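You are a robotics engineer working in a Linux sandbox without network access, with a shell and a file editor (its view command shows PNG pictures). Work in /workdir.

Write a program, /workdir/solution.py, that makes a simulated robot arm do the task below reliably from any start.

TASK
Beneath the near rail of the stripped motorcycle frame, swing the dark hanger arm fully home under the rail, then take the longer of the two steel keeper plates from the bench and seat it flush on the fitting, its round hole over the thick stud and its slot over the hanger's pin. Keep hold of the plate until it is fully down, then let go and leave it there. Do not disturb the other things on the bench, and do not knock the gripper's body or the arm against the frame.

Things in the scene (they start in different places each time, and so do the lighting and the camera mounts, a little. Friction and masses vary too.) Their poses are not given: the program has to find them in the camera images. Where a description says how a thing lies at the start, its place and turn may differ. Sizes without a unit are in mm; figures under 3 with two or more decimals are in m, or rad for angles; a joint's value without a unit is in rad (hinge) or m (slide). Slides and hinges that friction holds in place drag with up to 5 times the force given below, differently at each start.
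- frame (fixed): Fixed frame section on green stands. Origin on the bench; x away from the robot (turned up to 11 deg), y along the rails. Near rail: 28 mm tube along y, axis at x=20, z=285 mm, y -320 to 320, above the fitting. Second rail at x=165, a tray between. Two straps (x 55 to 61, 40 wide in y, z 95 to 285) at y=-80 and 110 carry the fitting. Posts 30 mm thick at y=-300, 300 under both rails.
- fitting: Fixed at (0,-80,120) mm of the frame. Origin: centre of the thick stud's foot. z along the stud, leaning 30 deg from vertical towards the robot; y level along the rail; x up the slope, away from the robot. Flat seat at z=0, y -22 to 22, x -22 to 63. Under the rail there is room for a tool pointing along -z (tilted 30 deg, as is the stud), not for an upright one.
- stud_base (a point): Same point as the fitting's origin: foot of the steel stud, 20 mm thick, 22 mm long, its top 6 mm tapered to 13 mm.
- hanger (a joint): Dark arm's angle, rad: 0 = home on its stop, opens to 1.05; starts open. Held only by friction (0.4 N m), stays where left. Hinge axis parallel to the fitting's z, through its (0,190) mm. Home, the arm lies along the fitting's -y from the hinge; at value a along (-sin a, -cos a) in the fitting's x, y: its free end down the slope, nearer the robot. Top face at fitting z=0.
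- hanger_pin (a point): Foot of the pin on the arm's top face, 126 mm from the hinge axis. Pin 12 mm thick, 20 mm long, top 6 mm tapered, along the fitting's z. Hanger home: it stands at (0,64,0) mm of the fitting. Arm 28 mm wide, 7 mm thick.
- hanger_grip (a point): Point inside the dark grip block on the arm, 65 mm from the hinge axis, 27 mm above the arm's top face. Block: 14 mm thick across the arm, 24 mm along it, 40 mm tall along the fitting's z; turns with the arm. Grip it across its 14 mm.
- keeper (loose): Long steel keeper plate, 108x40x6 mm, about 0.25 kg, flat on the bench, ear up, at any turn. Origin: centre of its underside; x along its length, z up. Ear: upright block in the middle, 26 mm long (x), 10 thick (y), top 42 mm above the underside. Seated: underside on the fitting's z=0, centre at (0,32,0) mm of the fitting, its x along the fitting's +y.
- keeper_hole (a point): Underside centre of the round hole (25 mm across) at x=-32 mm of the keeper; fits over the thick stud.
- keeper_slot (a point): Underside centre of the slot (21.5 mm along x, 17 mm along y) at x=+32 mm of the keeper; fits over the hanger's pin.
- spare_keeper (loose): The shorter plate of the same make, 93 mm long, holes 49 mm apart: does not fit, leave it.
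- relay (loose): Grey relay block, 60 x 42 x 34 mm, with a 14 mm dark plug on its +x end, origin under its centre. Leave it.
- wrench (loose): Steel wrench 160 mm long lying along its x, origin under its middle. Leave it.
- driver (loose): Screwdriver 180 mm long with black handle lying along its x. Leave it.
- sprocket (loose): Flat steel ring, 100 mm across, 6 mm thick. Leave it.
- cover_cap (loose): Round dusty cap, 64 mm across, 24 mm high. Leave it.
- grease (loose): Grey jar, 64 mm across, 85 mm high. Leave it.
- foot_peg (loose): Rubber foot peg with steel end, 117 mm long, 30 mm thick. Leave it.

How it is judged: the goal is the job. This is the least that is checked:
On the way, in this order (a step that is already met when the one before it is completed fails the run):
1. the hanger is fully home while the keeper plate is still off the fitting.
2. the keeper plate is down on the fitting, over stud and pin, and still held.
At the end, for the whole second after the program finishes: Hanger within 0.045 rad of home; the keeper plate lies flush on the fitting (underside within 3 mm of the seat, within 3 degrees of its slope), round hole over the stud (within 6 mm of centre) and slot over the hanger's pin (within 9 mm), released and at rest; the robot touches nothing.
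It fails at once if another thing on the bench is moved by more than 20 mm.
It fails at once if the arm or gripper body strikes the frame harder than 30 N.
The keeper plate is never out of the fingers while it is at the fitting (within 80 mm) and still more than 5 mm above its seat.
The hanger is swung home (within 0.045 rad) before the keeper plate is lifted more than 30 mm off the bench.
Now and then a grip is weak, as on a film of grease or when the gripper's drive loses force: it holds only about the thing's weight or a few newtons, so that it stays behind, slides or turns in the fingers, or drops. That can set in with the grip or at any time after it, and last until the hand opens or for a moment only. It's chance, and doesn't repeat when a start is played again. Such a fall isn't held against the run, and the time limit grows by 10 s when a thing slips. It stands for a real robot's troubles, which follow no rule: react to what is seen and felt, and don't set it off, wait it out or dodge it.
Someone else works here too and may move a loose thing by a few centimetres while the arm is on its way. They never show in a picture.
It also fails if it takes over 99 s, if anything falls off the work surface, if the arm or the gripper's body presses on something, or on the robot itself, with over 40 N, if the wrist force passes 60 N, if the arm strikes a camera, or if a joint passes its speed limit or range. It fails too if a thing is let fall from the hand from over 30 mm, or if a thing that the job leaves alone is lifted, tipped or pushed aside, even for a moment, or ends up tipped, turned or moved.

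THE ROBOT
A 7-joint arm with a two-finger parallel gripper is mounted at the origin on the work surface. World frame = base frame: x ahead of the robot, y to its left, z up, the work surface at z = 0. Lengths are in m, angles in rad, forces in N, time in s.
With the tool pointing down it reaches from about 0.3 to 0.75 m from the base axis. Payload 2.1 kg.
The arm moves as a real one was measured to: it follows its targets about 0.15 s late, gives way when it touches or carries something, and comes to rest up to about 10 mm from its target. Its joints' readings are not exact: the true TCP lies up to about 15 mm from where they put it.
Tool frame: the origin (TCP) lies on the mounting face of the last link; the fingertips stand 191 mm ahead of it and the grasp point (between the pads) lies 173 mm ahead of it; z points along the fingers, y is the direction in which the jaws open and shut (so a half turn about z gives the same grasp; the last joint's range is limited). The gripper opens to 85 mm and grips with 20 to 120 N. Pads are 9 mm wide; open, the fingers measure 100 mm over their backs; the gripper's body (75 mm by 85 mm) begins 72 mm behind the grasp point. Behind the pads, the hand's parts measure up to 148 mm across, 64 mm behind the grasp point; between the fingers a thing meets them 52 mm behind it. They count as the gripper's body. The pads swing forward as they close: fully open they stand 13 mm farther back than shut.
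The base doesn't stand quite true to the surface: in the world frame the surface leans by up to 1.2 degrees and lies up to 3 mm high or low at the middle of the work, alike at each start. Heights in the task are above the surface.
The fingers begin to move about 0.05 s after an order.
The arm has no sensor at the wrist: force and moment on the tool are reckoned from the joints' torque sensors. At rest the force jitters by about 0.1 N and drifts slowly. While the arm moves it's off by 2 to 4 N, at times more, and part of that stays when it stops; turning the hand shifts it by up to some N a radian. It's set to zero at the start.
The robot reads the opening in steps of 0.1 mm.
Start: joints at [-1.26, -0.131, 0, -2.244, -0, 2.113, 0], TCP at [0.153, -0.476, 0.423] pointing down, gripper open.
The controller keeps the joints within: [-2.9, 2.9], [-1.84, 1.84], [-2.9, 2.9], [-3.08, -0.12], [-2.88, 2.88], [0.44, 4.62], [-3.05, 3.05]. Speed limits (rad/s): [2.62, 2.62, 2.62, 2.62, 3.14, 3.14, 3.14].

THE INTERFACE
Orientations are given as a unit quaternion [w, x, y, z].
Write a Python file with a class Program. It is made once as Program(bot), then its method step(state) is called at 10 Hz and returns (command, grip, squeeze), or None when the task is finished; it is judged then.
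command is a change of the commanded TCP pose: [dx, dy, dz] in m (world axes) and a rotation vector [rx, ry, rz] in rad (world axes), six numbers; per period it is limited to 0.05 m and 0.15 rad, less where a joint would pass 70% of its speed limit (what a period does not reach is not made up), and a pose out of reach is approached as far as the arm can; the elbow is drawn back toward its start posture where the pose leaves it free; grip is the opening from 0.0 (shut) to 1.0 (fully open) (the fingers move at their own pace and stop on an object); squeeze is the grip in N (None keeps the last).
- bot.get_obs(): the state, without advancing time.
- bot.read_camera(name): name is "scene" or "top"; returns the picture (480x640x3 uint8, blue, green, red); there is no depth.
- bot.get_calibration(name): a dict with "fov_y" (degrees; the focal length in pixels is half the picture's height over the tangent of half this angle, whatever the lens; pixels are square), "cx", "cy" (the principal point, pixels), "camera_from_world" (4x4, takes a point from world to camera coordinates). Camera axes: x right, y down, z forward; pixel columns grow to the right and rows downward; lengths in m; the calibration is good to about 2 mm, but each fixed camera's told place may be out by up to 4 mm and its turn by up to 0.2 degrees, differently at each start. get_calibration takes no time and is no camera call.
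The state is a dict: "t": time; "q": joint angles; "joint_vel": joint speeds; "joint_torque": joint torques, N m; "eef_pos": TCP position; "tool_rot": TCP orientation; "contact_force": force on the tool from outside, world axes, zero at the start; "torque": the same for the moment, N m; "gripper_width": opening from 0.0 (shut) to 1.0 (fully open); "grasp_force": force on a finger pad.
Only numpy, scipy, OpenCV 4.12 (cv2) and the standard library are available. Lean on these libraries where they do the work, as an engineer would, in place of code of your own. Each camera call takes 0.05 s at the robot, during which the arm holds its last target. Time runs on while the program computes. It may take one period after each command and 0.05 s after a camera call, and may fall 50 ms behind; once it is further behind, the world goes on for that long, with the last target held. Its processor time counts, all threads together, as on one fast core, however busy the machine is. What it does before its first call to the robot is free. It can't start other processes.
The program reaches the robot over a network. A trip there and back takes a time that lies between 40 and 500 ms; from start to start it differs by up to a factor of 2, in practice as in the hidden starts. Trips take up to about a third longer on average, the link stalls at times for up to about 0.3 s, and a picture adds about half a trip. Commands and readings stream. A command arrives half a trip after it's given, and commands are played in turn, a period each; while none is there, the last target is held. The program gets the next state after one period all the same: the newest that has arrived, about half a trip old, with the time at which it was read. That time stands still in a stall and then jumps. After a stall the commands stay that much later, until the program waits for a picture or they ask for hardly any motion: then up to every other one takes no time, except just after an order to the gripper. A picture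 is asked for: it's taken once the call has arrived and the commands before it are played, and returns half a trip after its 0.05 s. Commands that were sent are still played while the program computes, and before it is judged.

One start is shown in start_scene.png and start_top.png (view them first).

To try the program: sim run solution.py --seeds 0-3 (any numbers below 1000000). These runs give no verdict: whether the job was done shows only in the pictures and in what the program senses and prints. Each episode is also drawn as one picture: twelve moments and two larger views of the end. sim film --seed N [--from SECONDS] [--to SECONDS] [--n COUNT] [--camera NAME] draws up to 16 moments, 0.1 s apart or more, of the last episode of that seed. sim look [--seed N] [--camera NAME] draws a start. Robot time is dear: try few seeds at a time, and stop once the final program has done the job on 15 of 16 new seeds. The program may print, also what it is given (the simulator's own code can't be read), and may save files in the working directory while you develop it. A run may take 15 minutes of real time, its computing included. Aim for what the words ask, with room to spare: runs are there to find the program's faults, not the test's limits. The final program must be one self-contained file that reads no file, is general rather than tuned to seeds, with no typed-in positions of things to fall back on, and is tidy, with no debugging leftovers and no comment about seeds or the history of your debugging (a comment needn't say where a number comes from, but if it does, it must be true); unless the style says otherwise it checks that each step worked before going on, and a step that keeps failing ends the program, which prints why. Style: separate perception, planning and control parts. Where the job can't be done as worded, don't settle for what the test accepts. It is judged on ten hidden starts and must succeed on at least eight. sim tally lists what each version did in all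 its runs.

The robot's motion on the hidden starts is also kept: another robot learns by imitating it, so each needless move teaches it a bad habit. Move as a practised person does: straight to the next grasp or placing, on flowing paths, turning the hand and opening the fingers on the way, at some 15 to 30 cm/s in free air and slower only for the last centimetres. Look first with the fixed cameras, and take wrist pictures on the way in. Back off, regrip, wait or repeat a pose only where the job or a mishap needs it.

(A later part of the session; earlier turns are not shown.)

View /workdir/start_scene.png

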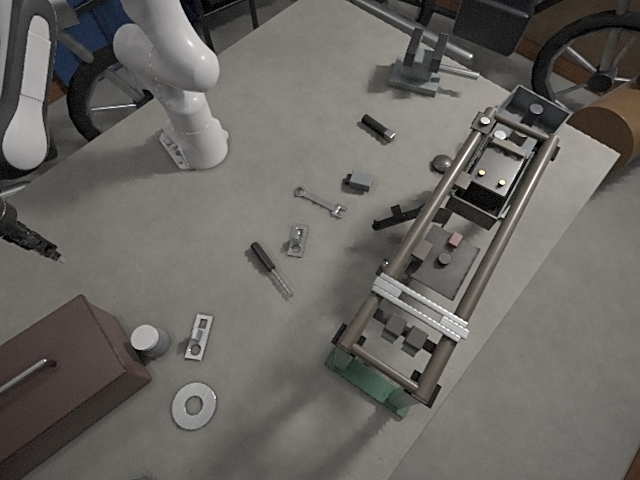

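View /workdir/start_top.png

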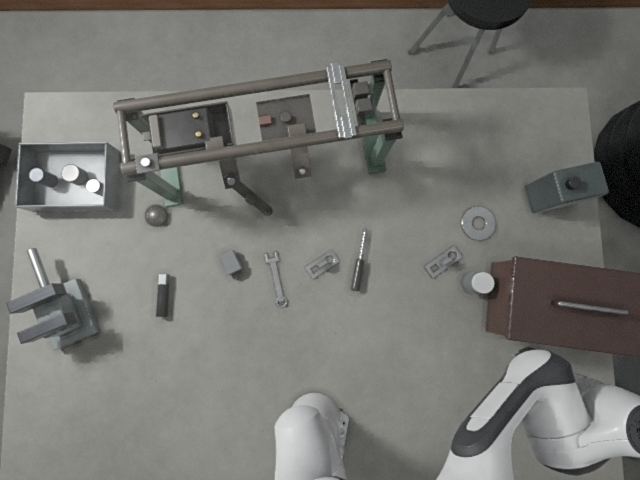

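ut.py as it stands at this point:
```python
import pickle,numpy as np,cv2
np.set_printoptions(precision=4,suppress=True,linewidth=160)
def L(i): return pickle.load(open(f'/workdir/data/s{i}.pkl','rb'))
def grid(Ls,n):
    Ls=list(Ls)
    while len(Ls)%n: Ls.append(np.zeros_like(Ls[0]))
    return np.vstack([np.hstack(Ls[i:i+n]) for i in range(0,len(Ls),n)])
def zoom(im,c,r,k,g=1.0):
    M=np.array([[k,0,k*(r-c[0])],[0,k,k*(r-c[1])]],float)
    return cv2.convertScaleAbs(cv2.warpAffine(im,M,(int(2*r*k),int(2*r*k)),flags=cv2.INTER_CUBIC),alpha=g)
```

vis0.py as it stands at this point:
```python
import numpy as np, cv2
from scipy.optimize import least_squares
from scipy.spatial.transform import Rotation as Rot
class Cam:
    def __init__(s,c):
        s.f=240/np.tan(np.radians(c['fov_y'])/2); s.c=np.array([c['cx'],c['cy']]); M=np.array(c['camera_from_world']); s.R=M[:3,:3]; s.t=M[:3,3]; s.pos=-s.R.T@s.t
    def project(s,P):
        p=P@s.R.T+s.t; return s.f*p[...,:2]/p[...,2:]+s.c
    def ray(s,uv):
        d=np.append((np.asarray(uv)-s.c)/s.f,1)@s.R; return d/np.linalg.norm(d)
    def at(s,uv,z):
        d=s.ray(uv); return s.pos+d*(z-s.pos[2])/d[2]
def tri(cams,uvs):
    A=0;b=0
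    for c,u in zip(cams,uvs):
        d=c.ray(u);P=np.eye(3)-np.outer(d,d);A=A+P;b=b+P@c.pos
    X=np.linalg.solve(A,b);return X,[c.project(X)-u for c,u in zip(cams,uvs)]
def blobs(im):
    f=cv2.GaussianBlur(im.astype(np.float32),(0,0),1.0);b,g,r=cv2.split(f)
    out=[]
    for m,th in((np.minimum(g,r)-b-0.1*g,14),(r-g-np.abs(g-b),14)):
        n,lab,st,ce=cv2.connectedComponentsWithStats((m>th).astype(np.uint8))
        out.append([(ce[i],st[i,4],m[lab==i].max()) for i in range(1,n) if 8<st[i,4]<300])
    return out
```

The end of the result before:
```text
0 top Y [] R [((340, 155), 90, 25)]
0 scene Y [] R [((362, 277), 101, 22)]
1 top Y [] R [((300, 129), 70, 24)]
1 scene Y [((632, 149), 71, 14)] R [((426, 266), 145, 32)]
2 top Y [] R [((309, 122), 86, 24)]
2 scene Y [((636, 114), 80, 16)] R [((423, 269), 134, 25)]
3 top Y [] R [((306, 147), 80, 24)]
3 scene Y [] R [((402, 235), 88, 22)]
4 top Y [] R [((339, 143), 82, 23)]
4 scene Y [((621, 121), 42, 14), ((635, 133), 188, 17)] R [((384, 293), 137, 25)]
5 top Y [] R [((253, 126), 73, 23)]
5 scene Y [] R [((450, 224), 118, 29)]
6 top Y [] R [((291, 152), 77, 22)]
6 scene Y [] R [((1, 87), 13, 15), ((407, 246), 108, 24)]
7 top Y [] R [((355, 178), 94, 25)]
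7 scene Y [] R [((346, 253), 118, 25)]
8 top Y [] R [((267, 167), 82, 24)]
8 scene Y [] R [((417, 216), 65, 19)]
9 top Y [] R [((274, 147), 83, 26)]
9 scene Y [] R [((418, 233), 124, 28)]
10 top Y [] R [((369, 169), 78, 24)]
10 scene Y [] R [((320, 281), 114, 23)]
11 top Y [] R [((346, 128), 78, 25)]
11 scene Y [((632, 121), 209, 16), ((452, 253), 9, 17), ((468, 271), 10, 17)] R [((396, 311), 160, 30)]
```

```bash
cd /workdir; cat > fr0.py <<'E'
from ut import *;from vis0 import *
def samp(im,uv):
    sh=uv.shape[:-1];u=uv.reshape(-1,2).astype(np.float32);n=len(u);m=-(-n//1000)*1000
    u=np.vstack([u,np.zeros((m-n,2),np.float32)]).reshape(-1,1000,2)
    o=cv2.remap(im,u,None,cv2.INTER_LINEAR,borderMode=cv2.BORDER_REPLICATE)
    return o.reshape(m,*im.shape[2:])[:n].reshape(*sh,*im.shape[2:])
def grad(im,s):
    g=cv2.GaussianBlur(np.log(im.astype(np.float32).mean(2)+15),(0,0),s)
    return np.dstack([cv2.Sobel(g,-1,1,0,ksize=1),cv2.Sobel(g,-1,0,1,ksize=1)])/2
ys=np.arange(-.28,.281,.01)
P=np.array([(x,y,.285) for x in(.02,.165) for y in ys for s in(1,-1)]);S=np.array([s*.014 for x in(0,1) for y in ys for s in(1,-1)])
def pose(p):
    return Rot.from_euler('ZYX',[p[3],p[4],p[5]]).as_matrix(),np.array(p[:3])
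def edges(cam,p):
    R,t=pose(p);X=P@R.T+t;T=R[:,1];n=np.cross(X-cam.pos,T);n/=np.linalg.norm(n,axis=1)[:,None];X=X+n*S[:,None]
    u=cam.project(X);d=cam.project(X+T*.001)-u;d/=np.linalg.norm(d,axis=1)[:,None];return u,d[:,::-1]*[1,-1]
res={}
if __name__=='__main__':
 for i in range(12):
    d=L(i);cams=[Cam(d[c+'_cal']) for c in('top','scene')];ims=[d[c][0] for c in('top','scene')]
    red,e=tri(cams,[max(blobs(im)[1],key=lambda b:b[1])[0] for im in ims])
    G=[grad(im,1.0) for im in ims]
    best=[]
    for yaw in np.radians(np.arange(-13,13,.5)):
      for ox in np.arange(.07,.13,.002):
        R=Rot.from_euler('z',yaw).as_matrix();t=red*[1,1,0]-R@[ox,0,0];p=[*t,yaw,0,0]
        u,n=edges(cams[0],p);best.append((np.minimum(np.abs((samp(G[0],u)*n).sum(1)),.08).mean(),ox,p))
    s,ox,p=max(best);p=np.array(p)
    for it,rg in enumerate((5,3,2,1.5)):
        obs=[]
        for c,g in zip(cams,G):
            u,n=edges(c,p);k=np.arange(-rg,rg+.01,.1);v=np.abs((samp(g,u[:,None]+k[None,:,None]*n[:,None])*n[:,None]).sum(2));j=v.argmax(1)
            obs.append((u+k[j][:,None]*n,n,np.minimum(v.max(1)/.06,1)*(j>0)*(j<len(k)-1)))
        p0=p.copy()
        r=least_squares(lambda p:np.concatenate([((edges(c,p)[0]-o[0])*o[1]).sum(1)*o[2] for c,o in zip(cams,obs)]+[[(p[1]-p0[1])*1e3]]),p,loss='cauchy',f_scale=.5,x_scale=.001);p=r.x
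    R,t=pose(p);print(i,p[:3],np.degrees(p[3:]),'red',R.T@(red-t),np.array(e).round(1).ravel(),np.median(np.abs(r.fun)).round(2));res[i]=p
 pickle.dump(res,open('fr0.pkl','wb'))
E
python3 fr0.py
```

```text
0 [ 0.5836 -0.062   0.0048] [-10.0243  -1.4431   0.1339] red [ 0.0919 -0.0002  0.2571] [ 0.8  0.7  1.3 -0.2] 0.22
1 [ 0.6536  0.0114 -0.0095] [ 9.2697 -0.4955  0.7827] red [0.0934 0.0041 0.2544] [ 0.2  0.3  0.4 -0.1] 0.23
2 [0.6636 0.0195 0.0069] [-8.581   0.4721  0.2413] red [0.0923 0.0019 0.258 ] [ 0.4  0.5  0.8 -0.1] 0.24
3 [ 0.5866  0.033  -0.0014] [ 1.715  -0.1355  0.5202] red [0.0926 0.002  0.2613] [ 0.  0.  0. -0.] 0.2
4 [ 0.6162 -0.0386 -0.0024] [-8.6692  0.8164  0.7686] red [0.092  0.0032 0.2624] [-0.4 -0.3 -0.6  0.1] 0.2
5 [ 0.6454  0.1419 -0.0024] [-4.4724  0.1723  1.058 ] red [0.092  0.0047 0.2599] [-0. -0. -0.  0.] 0.19
6 [ 0.5984  0.0471 -0.007 ] [-2.4386 -0.0908  0.2172] red [ 0.0918 -0.      0.2631] [-0.5 -0.6 -0.9  0.1] 0.2
7 [ 0.523  -0.097  -0.0053] [ 7.6412 -0.0055  0.0119] red [0.0923 0.0009 0.2622] [-0.2 -0.2 -0.3  0.1] 0.17
8 [ 0.5519  0.0917 -0.0078] [5.7945 0.3132 0.3799] red [0.0919 0.0021 0.2618] [-0.3 -0.4 -0.6  0.1] 0.18
9 [0.6078 0.092  0.003 ] [-7.5669  0.9939 -2.2547] red [ 0.0893 -0.008   0.2657] [ 0.5  0.5  0.9 -0.2] 0.18
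10 [ 0.5333 -0.1369 -0.006 ] [-2.7402  0.8756  0.7612] red [0.0922 0.004  0.2652] [-0.7 -0.6 -1.2  0.2] 0.17
11 [ 0.6542 -0.0574 -0.0067] [-9.6432 -0.0032  0.2988] red [0.0922 0.0001 0.2595] [ 0.1  0.1  0.2 -0. ] 0.18
```

```bash
cd /workdir; cat > rect.py <<'E'
from fr0 import *
res=pickle.load(open('fr0.pkl','rb'))
def rect(i,c,R,t,z,xr,yr,k):
    d=L(i);cam=Cam(d[c+'_cal'])
    xs=np.arange(xr[1],xr[0],-1/k);ys=np.arange(yr[1],yr[0],-1/k)
    X=np.stack(np.broadcast_arrays(xs[:,None],ys[None],z),-1)*1e-3
    u=cam.project(X@R.T+t).astype(np.float32)
    return cv2.remap(d[c][0],u,None,cv2.INTER_CUBIC).astype(float)
def axes(im,xr,yr,k,st):
    im=np.clip(im*1.6,0,255).astype(np.uint8).copy()
    for x in range(-400,400,st):
        r=int((xr[1]-x)*k);cv2.putText(im,str(x),(0,r),0,.4,(0,255,255))
        for y in range(-400,400,st): cv2.circle(im,(int((yr[1]-y)*k),r),1,(0,0,255),-1)
    for y in range(-400,400,st*2): cv2.putText(im,str(y),(int((yr[1]-y)*k),12),0,.4,(0,255,255))
    return im
if __name__=='__main__':
  o=[]
  for c,z in(('top',285),('scene',285),('top',260),('scene',260)):
    xr,yr=(-20,200),(-350,350)
    o.append(axes(np.mean([rect(i,c,*pose(res[i]),z,xr,yr,2.2) for i in (1,2,3,4,5,7,8,10)],0),xr,yr,2.2,20))
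  cv2.imwrite('pics/z1.png',np.vstack(o))
  RF=Rot.from_euler('y',-30,degrees=True).as_matrix();o=[]
  for i in (1,2,3,4):
    R,t=pose(res[i]);xr,yr=(-140,80),(-50,240)
    o.append(axes(rect(i,'top',R@RF,t+R@[0,-.08,.12],0,xr,yr,3),xr,yr,3,20))
  cv2.imwrite('pics/z2.png',grid(o,2))
E
python3 rect.py
```

View /workdir/pics/z1.png

View /workdir/pics/z2.png

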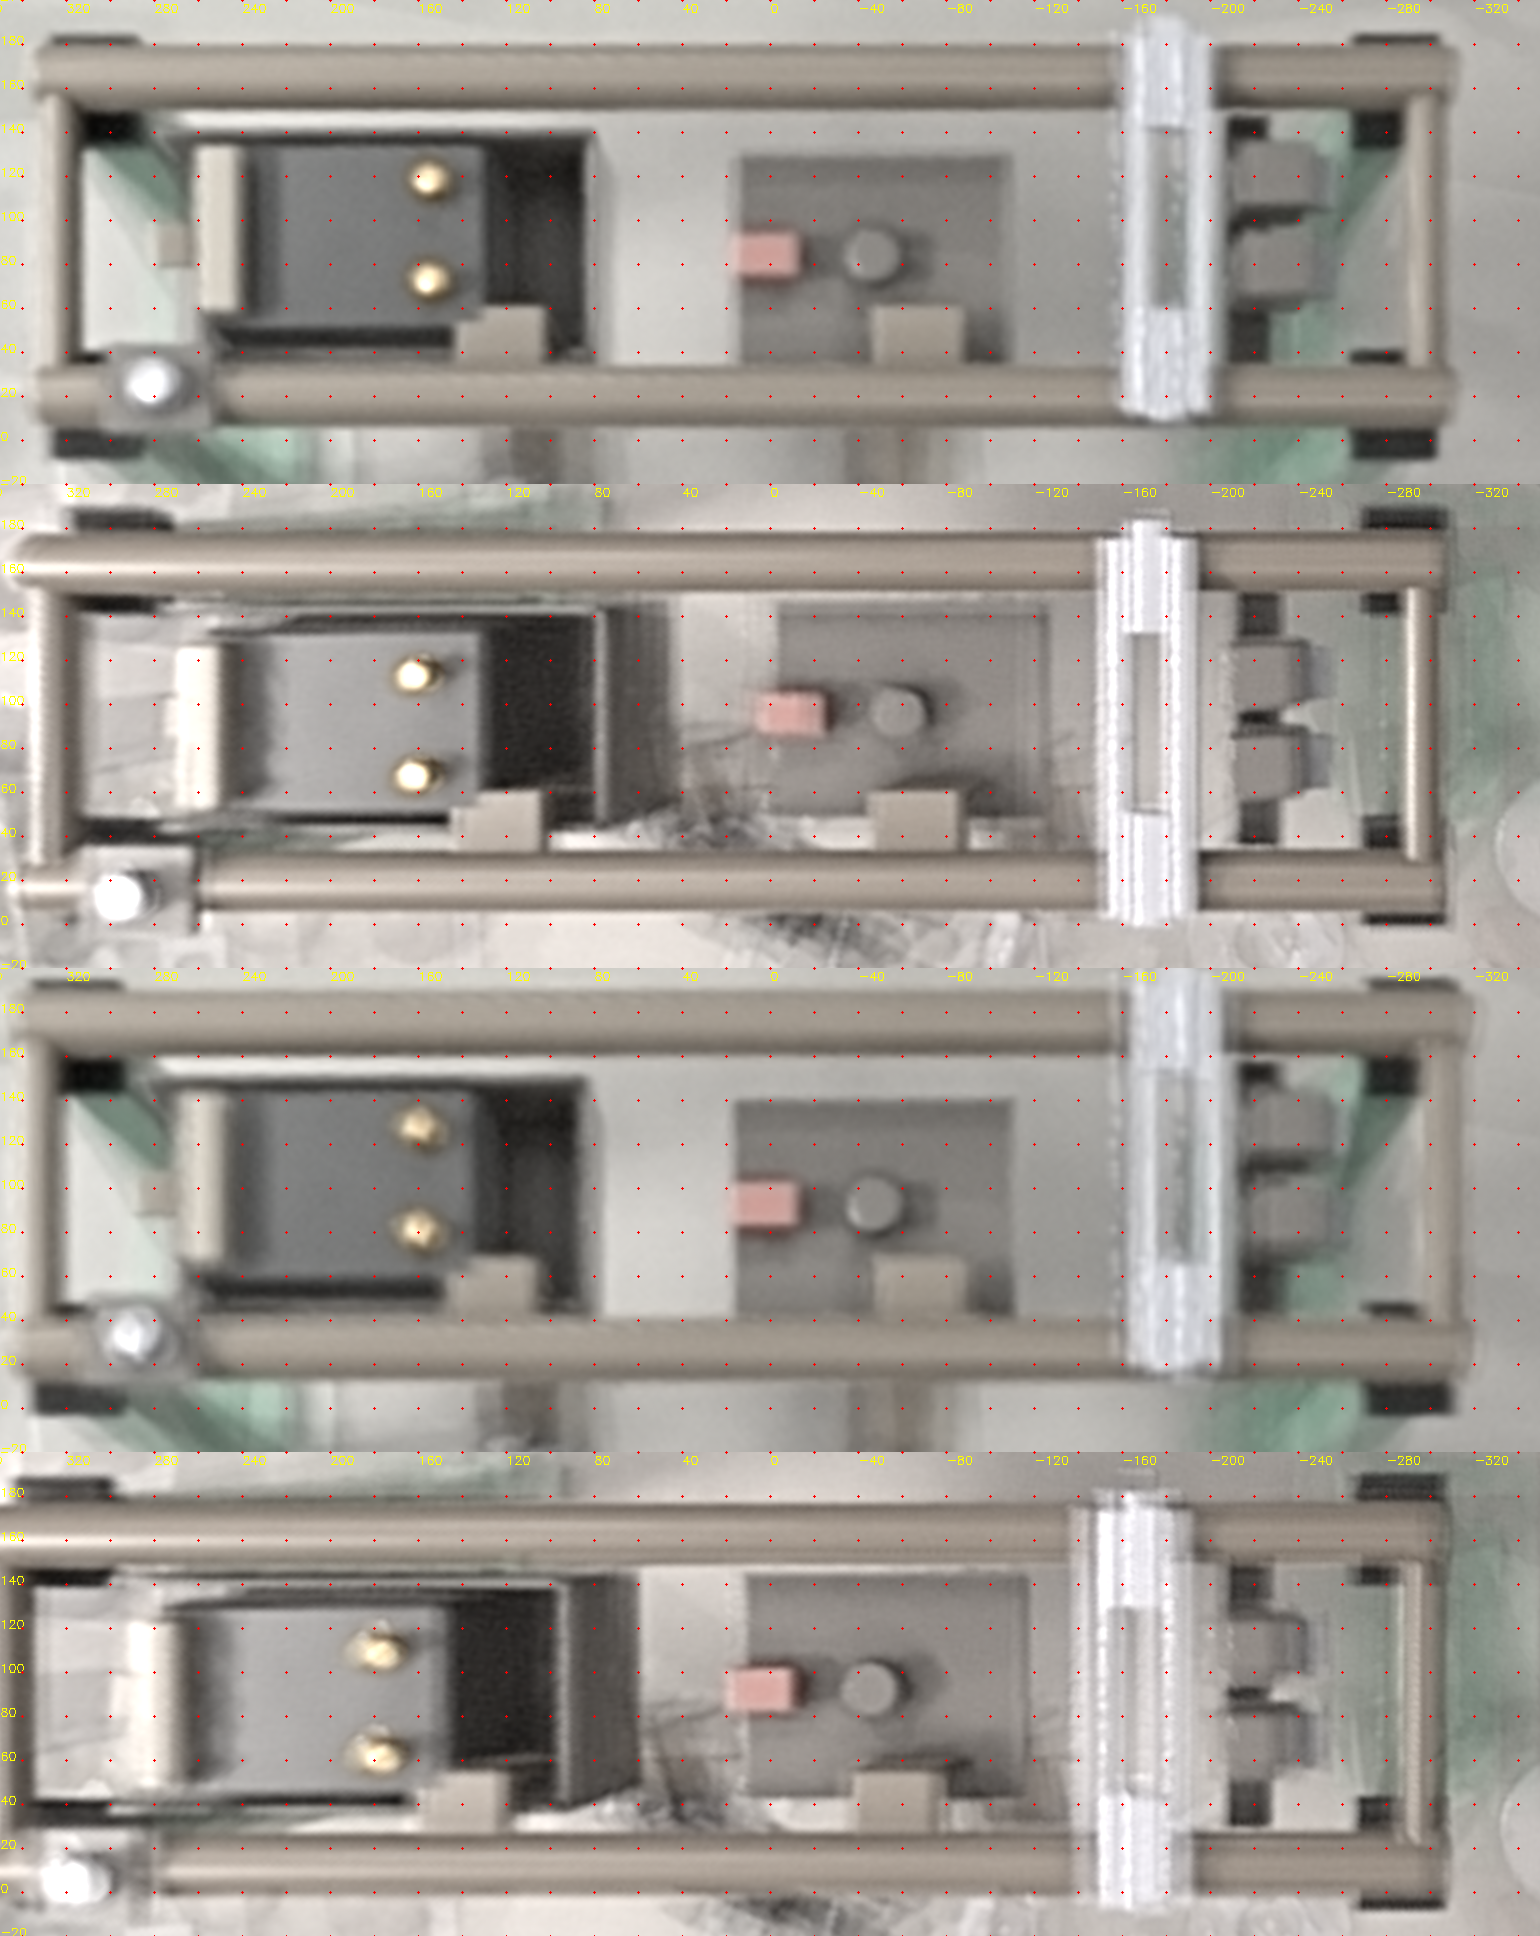

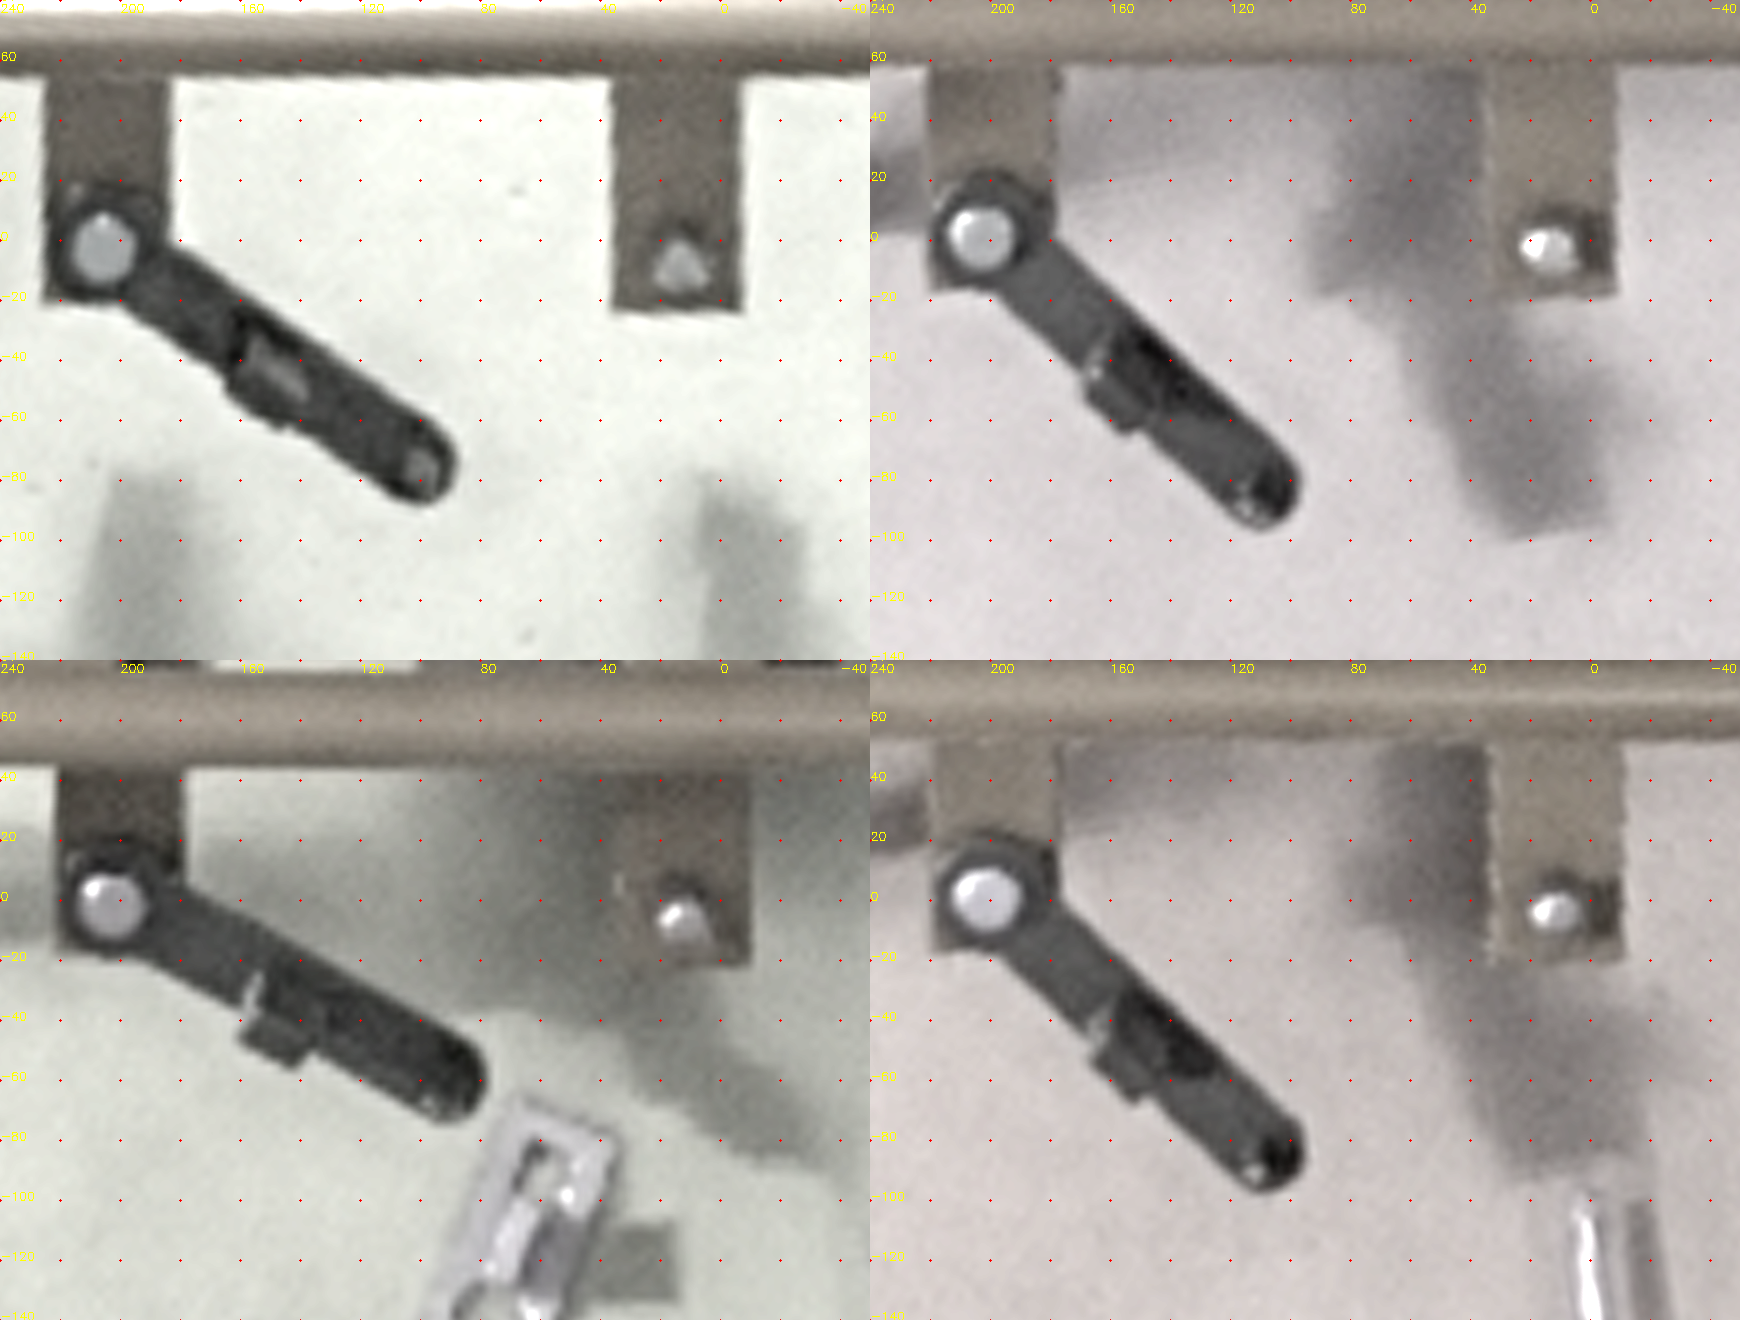

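```bash
cd /workdir; cat > probe2.py <<'E'
import numpy as np, cv2, pickle
from scipy.spatial.transform import Rotation as Rot
def R_(yaw,tilt=0,dirn=0):
    return Rot.from_euler('z',dirn)*Rot.from_euler('y',-tilt)*Rot.from_euler('z',yaw-dirn)*Rot.from_euler('x',np.pi)
D=np.radians
POSES=[((.40,-.25,.12),R_(D(-90)),.5),((.40,-.15,.10),R_(D(-45)),.5),((.42,-.05,.10),R_(D(0)),.5),((.42,.10,.10),R_(D(45)),.5),((.42,.2,.10),R_(D(90)),.5),
((.40,.25,.10),R_(D(135)),.5),((.50,.10,.20),R_(D(120),D(30)),.5),((.50,.10,.20),R_(D(140),D(30)),.5),((.50,0,.20),R_(D(90),D(30)),.5),((.45,-.1,.15),R_(D(90),D(60)),.5),((.45,-.1,.15),R_(D(0),D(60)),.5),((.45,-.1,.15),R_(D(0),D(60)),.12),((.40,-.25,.10),R_(D(0)),.5)]
class Program:
    def __init__(s,bot):
        s.bot=bot;s.log=[];s.shots=[];s.st=bot.get_obs();s.g=s.run()
    def shot(s):
        d={c:[s.bot.read_camera(c)] for c in('top','scene')};d['obs']=s.bot.get_obs()
        for c in('top','scene'): d[c+'_cal']=s.bot.get_calibration(c)
        s.shots.append(d)
    def run(s):
        s.shot()
        p=s.st['eef_pos'].copy();R=Rot.from_quat(s.st['tool_rot'],scalar_first=True)
        for g,R1,w in POSES:
            g0=p+R.apply([0,0,.173]);rv=(R1*R.inv()).as_rotvec();R0=R
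            n=int(max(np.linalg.norm(g-g0)/.02,np.linalg.norm(rv)/.08,5))
            for k in list(range(1,n+1))+[n]*6:
                u=k/n;u=u*u*(3-2*u);Rn=Rot.from_rotvec(rv*u)*R0;pn=g0+(g-g0)*u-Rn.apply([0,0,.173])
                c=np.r_[pn-p,(Rn*R.inv()).as_rotvec()];p,R=pn,Rn
                s.log.append((s.st,p,R.as_quat(scalar_first=True)));yield c,w,40
            s.shot();s.shots[-1]['cmd']=(p,R.as_quat(scalar_first=True))
        pickle.dump((s.log,s.shots),open('/workdir/data/p2.pkl','wb'))
    def step(s,st):
        s.st=st;return next(s.g,None)
E
sim run probe2.py --seeds 2; python3 - <<'E'
from ut import *;from vis0 import *
log,shots=pickle.load(open('data/p2.pkl','rb'))
Q=lambda q:Rot.from_quat(q,scalar_first=True)
o=[]
for d in shots[1:]:
    ob=d['obs'];R=Q(ob['tool_rot']);print(ob['t'],(ob['eef_pos']-d['cmd'][0])*1e3,np.degrees((R*Q(d['cmd'][1]).inv()).as_rotvec()),ob['contact_force'].round(1),ob['q'].round(2),round(ob['gripper_width'],3))
    for c in('top','scene'):
        cam=Cam(d[c+'_cal']);u=cam.project(ob['eef_pos']+R.apply([0,0,.12]));z=zoom(d[c][0],u,50,3.8,1.8)
        for P in([0,0,0],[0,0,.173],[0,.021,.191],[0,-.021,.191]):
            cv2.circle(z,tuple(((cam.project(ob['eef_pos']+R.apply(P))-u+50)*3.8).astype(int).tolist()),2,(0,0,255),-1)
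        o.append(z)
cv2.imwrite('pics/z1.png',grid(o,6)[:, :])
for s,p,q in log[:45]: print(round(s['t'],3),(s['eef_pos']*1e3).round(1),(p*1e3).round(1),s['contact_force'].round(1),round(s['gripper_width'],2))
E
```

View /workdir/pics/z1.png

```text
seed 2: ran (29.39 s)
  peaks (forces smoothed over 0.04 s; joint_speed as a share of its limit): {'wrist_N': 3.19, 'joint_speed': 0.68}; upsets: ['keeper was moved 19 mm at 1.9 s']
seed 2 drawn, picture: /workdir/pics/film_28_2.png
1 run
3.2417 [-3.4301  2.0447  1.4613] [0.8912 0.289  0.2533] [ 0.3 -1.2 -0.3] [-0.83 -0.02  0.27 -2.48  0.02  2.45  0.99] 0.5
5.3417 [ 3.6772 -0.8288 -3.1072] [ 0.4548  1.3548 -0.8538] [ 1.  -0.2  0.2] [-0.58 -0.06  0.22 -2.61  0.02  2.53  0.43] 0.5
7.3417 [ 3.7161 -0.1902 -3.1717] [ 0.0764  1.3617 -0.8572] [-0.5  0.6  0.1] [-0.31 -0.07  0.2  -2.63  0.02  2.53 -0.12] 0.5
9.3583 [-1.7576 -0.4718 -0.0738] [-0.3298  0.537  -0.9206] [-0.4  0.5 -0.5] [ 0.01 -0.07  0.22 -2.62  0.02  2.54 -0.55] 0.5
11.3417 [-3.4216 -1.5381  0.9062] [ 0.6181 -0.1662 -1.3197] [-1.2 -0.4  0.1] [ 0.24  0.01  0.2  -2.52  0.01  2.54 -1.11] 0.5
13.35 [-3.6241 -2.2122  1.0946] [ 0.7843 -0.2613 -1.3312] [-2.4 -1.1  0.1] [ 0.39  0.02  0.17 -2.51  0.01  2.54 -1.78] 0.5
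15.4583 [ 3.8976  0.8466 -3.006 ] [-0.2819  1.479   0.0088] [-2.7  0.9 -0.4] [ 0.1  -0.24  0.07 -2.72 -0.41  2.96 -1.53] 0.5
17.1083 [ 3.3592  0.1935 -3.4921] [ 0.0636  1.2847 -1.2905] [-1.8 -0.2 -1.2] [ 0.11 -0.24  0.06 -2.72 -0.45  2.96 -1.83] 0.5
19.3083 [ 5.0668 -0.3876 -3.8357] [-0.5143  1.5307  0.5932] [-2.   2.1 -0.7] [ 0.04 -0.26 -0.06 -2.77 -0.07  3.01 -1.53] 0.5
20.9833 [31.136  21.476  21.0404] [-0.7238  8.5984 -0.9861] [-1.7  0.3 -1.6] [ 0.24  0.14 -0.62 -3.   -0.42  4.05 -1.48] 0.5
23.9833 [29.9399 22.9547 24.6306] [2.4379 2.0806 5.756 ] [-2.1  0.5  0.8] [ 0.02  0.21 -0.48 -2.96 -0.61  4.22  0.14] 0.5
25.5833 [29.9381 22.9549 24.6326] [2.4391 2.0796 5.7554] [-1.8  0.5  0.9] [ 0.02  0.21 -0.48 -2.96 -0.61  4.22  0.14] 0.121
28.025 [10.6445 69.158  13.3801] [  9.8415 -16.6876   1.1548] [0.1 1.  0.4] [-0.02  0.39 -0.64 -2.07 -2.33  3.92  1.92] 0.5
0.0 [ 152.8 -475.7  422.5] [ 155.3 -473.4  421.2] [0. 0. 0.] 1.0
0.55 [ 152.8 -475.7  422.5] [ 162.3 -467.   417.5] [ 0.1 -0.2  0.1] 1.0
0.675 [ 152.8 -475.7  422.5] [ 173.2 -457.1  411.8] [ 0.1 -0.1 -0.2] 0.97
0.758 [ 153.  -475.5  422.3] [ 187.4 -444.1  404.3] [-0.2 -0.5  0.1] 0.83
0.875 [ 156.  -473.4  420.2] [ 204.4 -428.6  395.5] [-1.3 -1.8  0.5] 0.62
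0.975 [ 164.6 -467.7  415.1] [ 223.4 -411.2  385.5] [-1.  -0.7  1.5] 0.5
1.075 [ 178.8 -458.3  407.5] [ 244.  -392.4  374.7] [-1.  -1.7  1.2] 0.5
1.175 [ 196.5 -445.6  398.2] [ 265.5 -372.8  363.4] [-0.5 -1.4  0.3] 0.5
1.275 [ 215.9 -429.6  388.3] [ 287.3 -352.9  352. ] [-0.1 -1.2 -0.4] 0.5
1.367 [ 233.6 -413.2  379.4] [ 308.8 -333.3  340.8] [ 0.3 -1.  -0.3] 0.5
1.458 [ 251.7 -395.7  370.2] [ 329.4 -314.5  330. ] [ 0.  -1.2  0.1] 0.5
1.575 [ 276.3 -371.1  357.9] [ 348.4 -297.1  320. ] [-0.2 -0.7  0.6] 0.5
1.667 [ 295.2 -350.3  348.9] [ 365.4 -281.6  311.1] [-1.  -1.2 -0.3] 0.5
1.775 [ 316.1 -326.2  339.6] [ 379.6 -268.6  303.7] [-0.3 -0.4  0.6] 0.5
1.875 [ 334.4 -306.   330.8] [ 390.5 -258.6  298. ] [ 0.2 -1.5  0.6] 0.5
1.967 [ 350.2 -289.8  322.5] [ 397.5 -252.3  294.3] [ 0.1 -0.3  0.9] 0.5
2.075 [ 366.6 -273.4  312.5] [ 400. -250.  293.] [-0.1 -0.6 -0.5] 0.5
2.175 [ 378.5 -260.9  304.2] [ 400. -250.  293.] [ 0.4 -1.2  0.1] 0.5
2.267 [ 387.1 -252.6  298.7] [ 400. -250.  293.] [ 0.3 -0.3 -0.3] 0.5
2.358 [ 393.2 -247.9  295.5] [ 400. -250.  293.] [ 0.6 -1.1 -0.6] 0.5
2.475 [ 396.9 -245.9  294. ] [ 400. -250.  293.] [-0.1 -0.8 -1.8] 0.5
2.575 [ 397.  -247.   294.1] [ 400. -250.  293.] [-0.4 -0.1 -0.7] 0.5
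2.675 [ 396.4 -248.2  294.3] [ 400. -250.  293.] [-0.4 -1.2  0.2] 0.5
2.758 [ 396.2 -248.5  294.4] [ 400.  -246.6  292.3] [ 0.5 -1.   0.7] 0.5
3.317 [ 396.6 -248.   294.5] [ 400.  -237.4  290.5] [ 0.3 -1.2 -0.2] 0.5
3.433 [ 396.6 -247.9  294.5] [ 400.  -224.1  287.8] [ 0.5 -1.2 -0.3] 0.5
3.542 [ 397.1 -247.1  294.5] [ 400.  -208.3  284.7] [-0.  -1.9  0.2] 0.5
3.642 [ 399.  -243.   293.9] [ 400.  -191.7  281.3] [-0.6 -1.8  1. ] 0.5
3.742 [ 401.3 -233.6  290.7] [ 400.  -175.9  278.2] [-0.8 -1.2  1.2] 0.5
3.842 [ 403.4 -220.1  285.4] [ 400.  -162.6  275.5] [ 0.2 -0.9  0.8] 0.5
3.942 [ 405.2 -204.5  279.2] [ 400.  -153.4  273.7] [ 0.3 -0.6 -0.7] 0.5
4.042 [ 406.1 -189.7  274.6] [ 400. -150.  273.] [ 1.3 -1.1  0.4] 0.5
4.142 [ 406.2 -175.9  271.6] [ 400. -150.  273.] [ 0.2 -1.4 -0.1] 0.5
4.242 [ 405.9 -163.   269.8] [ 400. -150.  273.] [ 0.1 -0.1  0. ] 0.5
4.325 [ 405.4 -154.8  269. ] [ 400. -150.  273.] [ 1.6  0.1 -0.9] 0.5
4.442 [ 404.7 -149.3  268.9] [ 400. -150.  273.] [0.6 1.2 0.6] 0.5
4.517 [ 404.3 -149.1  269.3] [ 400. -150.  273.] [0.1 0.8 0.7] 0.5
4.642 [ 403.7 -150.9  269.7] [ 400. -150.  273.] [ 0.8 -0.1  0.3] 0.5
4.733 [ 403.4 -151.5  269.8] [ 400.7 -146.6  273. ] [ 1.1 -0.2  0.4] 0.5
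5.425 [ 403.7 -150.8  269.9] [ 402.5 -137.4  273. ] [ 0.9 -0.1  0.3] 0.5
5.533 [ 403.7 -150.8  269.9] [ 405.2 -124.1  273. ] [ 0.9 -0.1  0.3] 0.5
5.642 [ 403.9 -150.   269.8] [ 408.3 -108.3  273. ] [ 0.4 -0.1  0.5] 0.5
5.742 [ 405.2 -145.5  269.5] [411.7 -91.7 273. ] [ 0.  -1.5  0.1] 0.5
5.842 [ 407.8 -135.5  268.8] [414.8 -75.9 273. ] [-0.1 -1.2 -0.5] 0.5
5.942 [ 411.  -121.8  268.4] [417.5 -62.6 273. ] [0.8 0.1 0.1] 0.5
```

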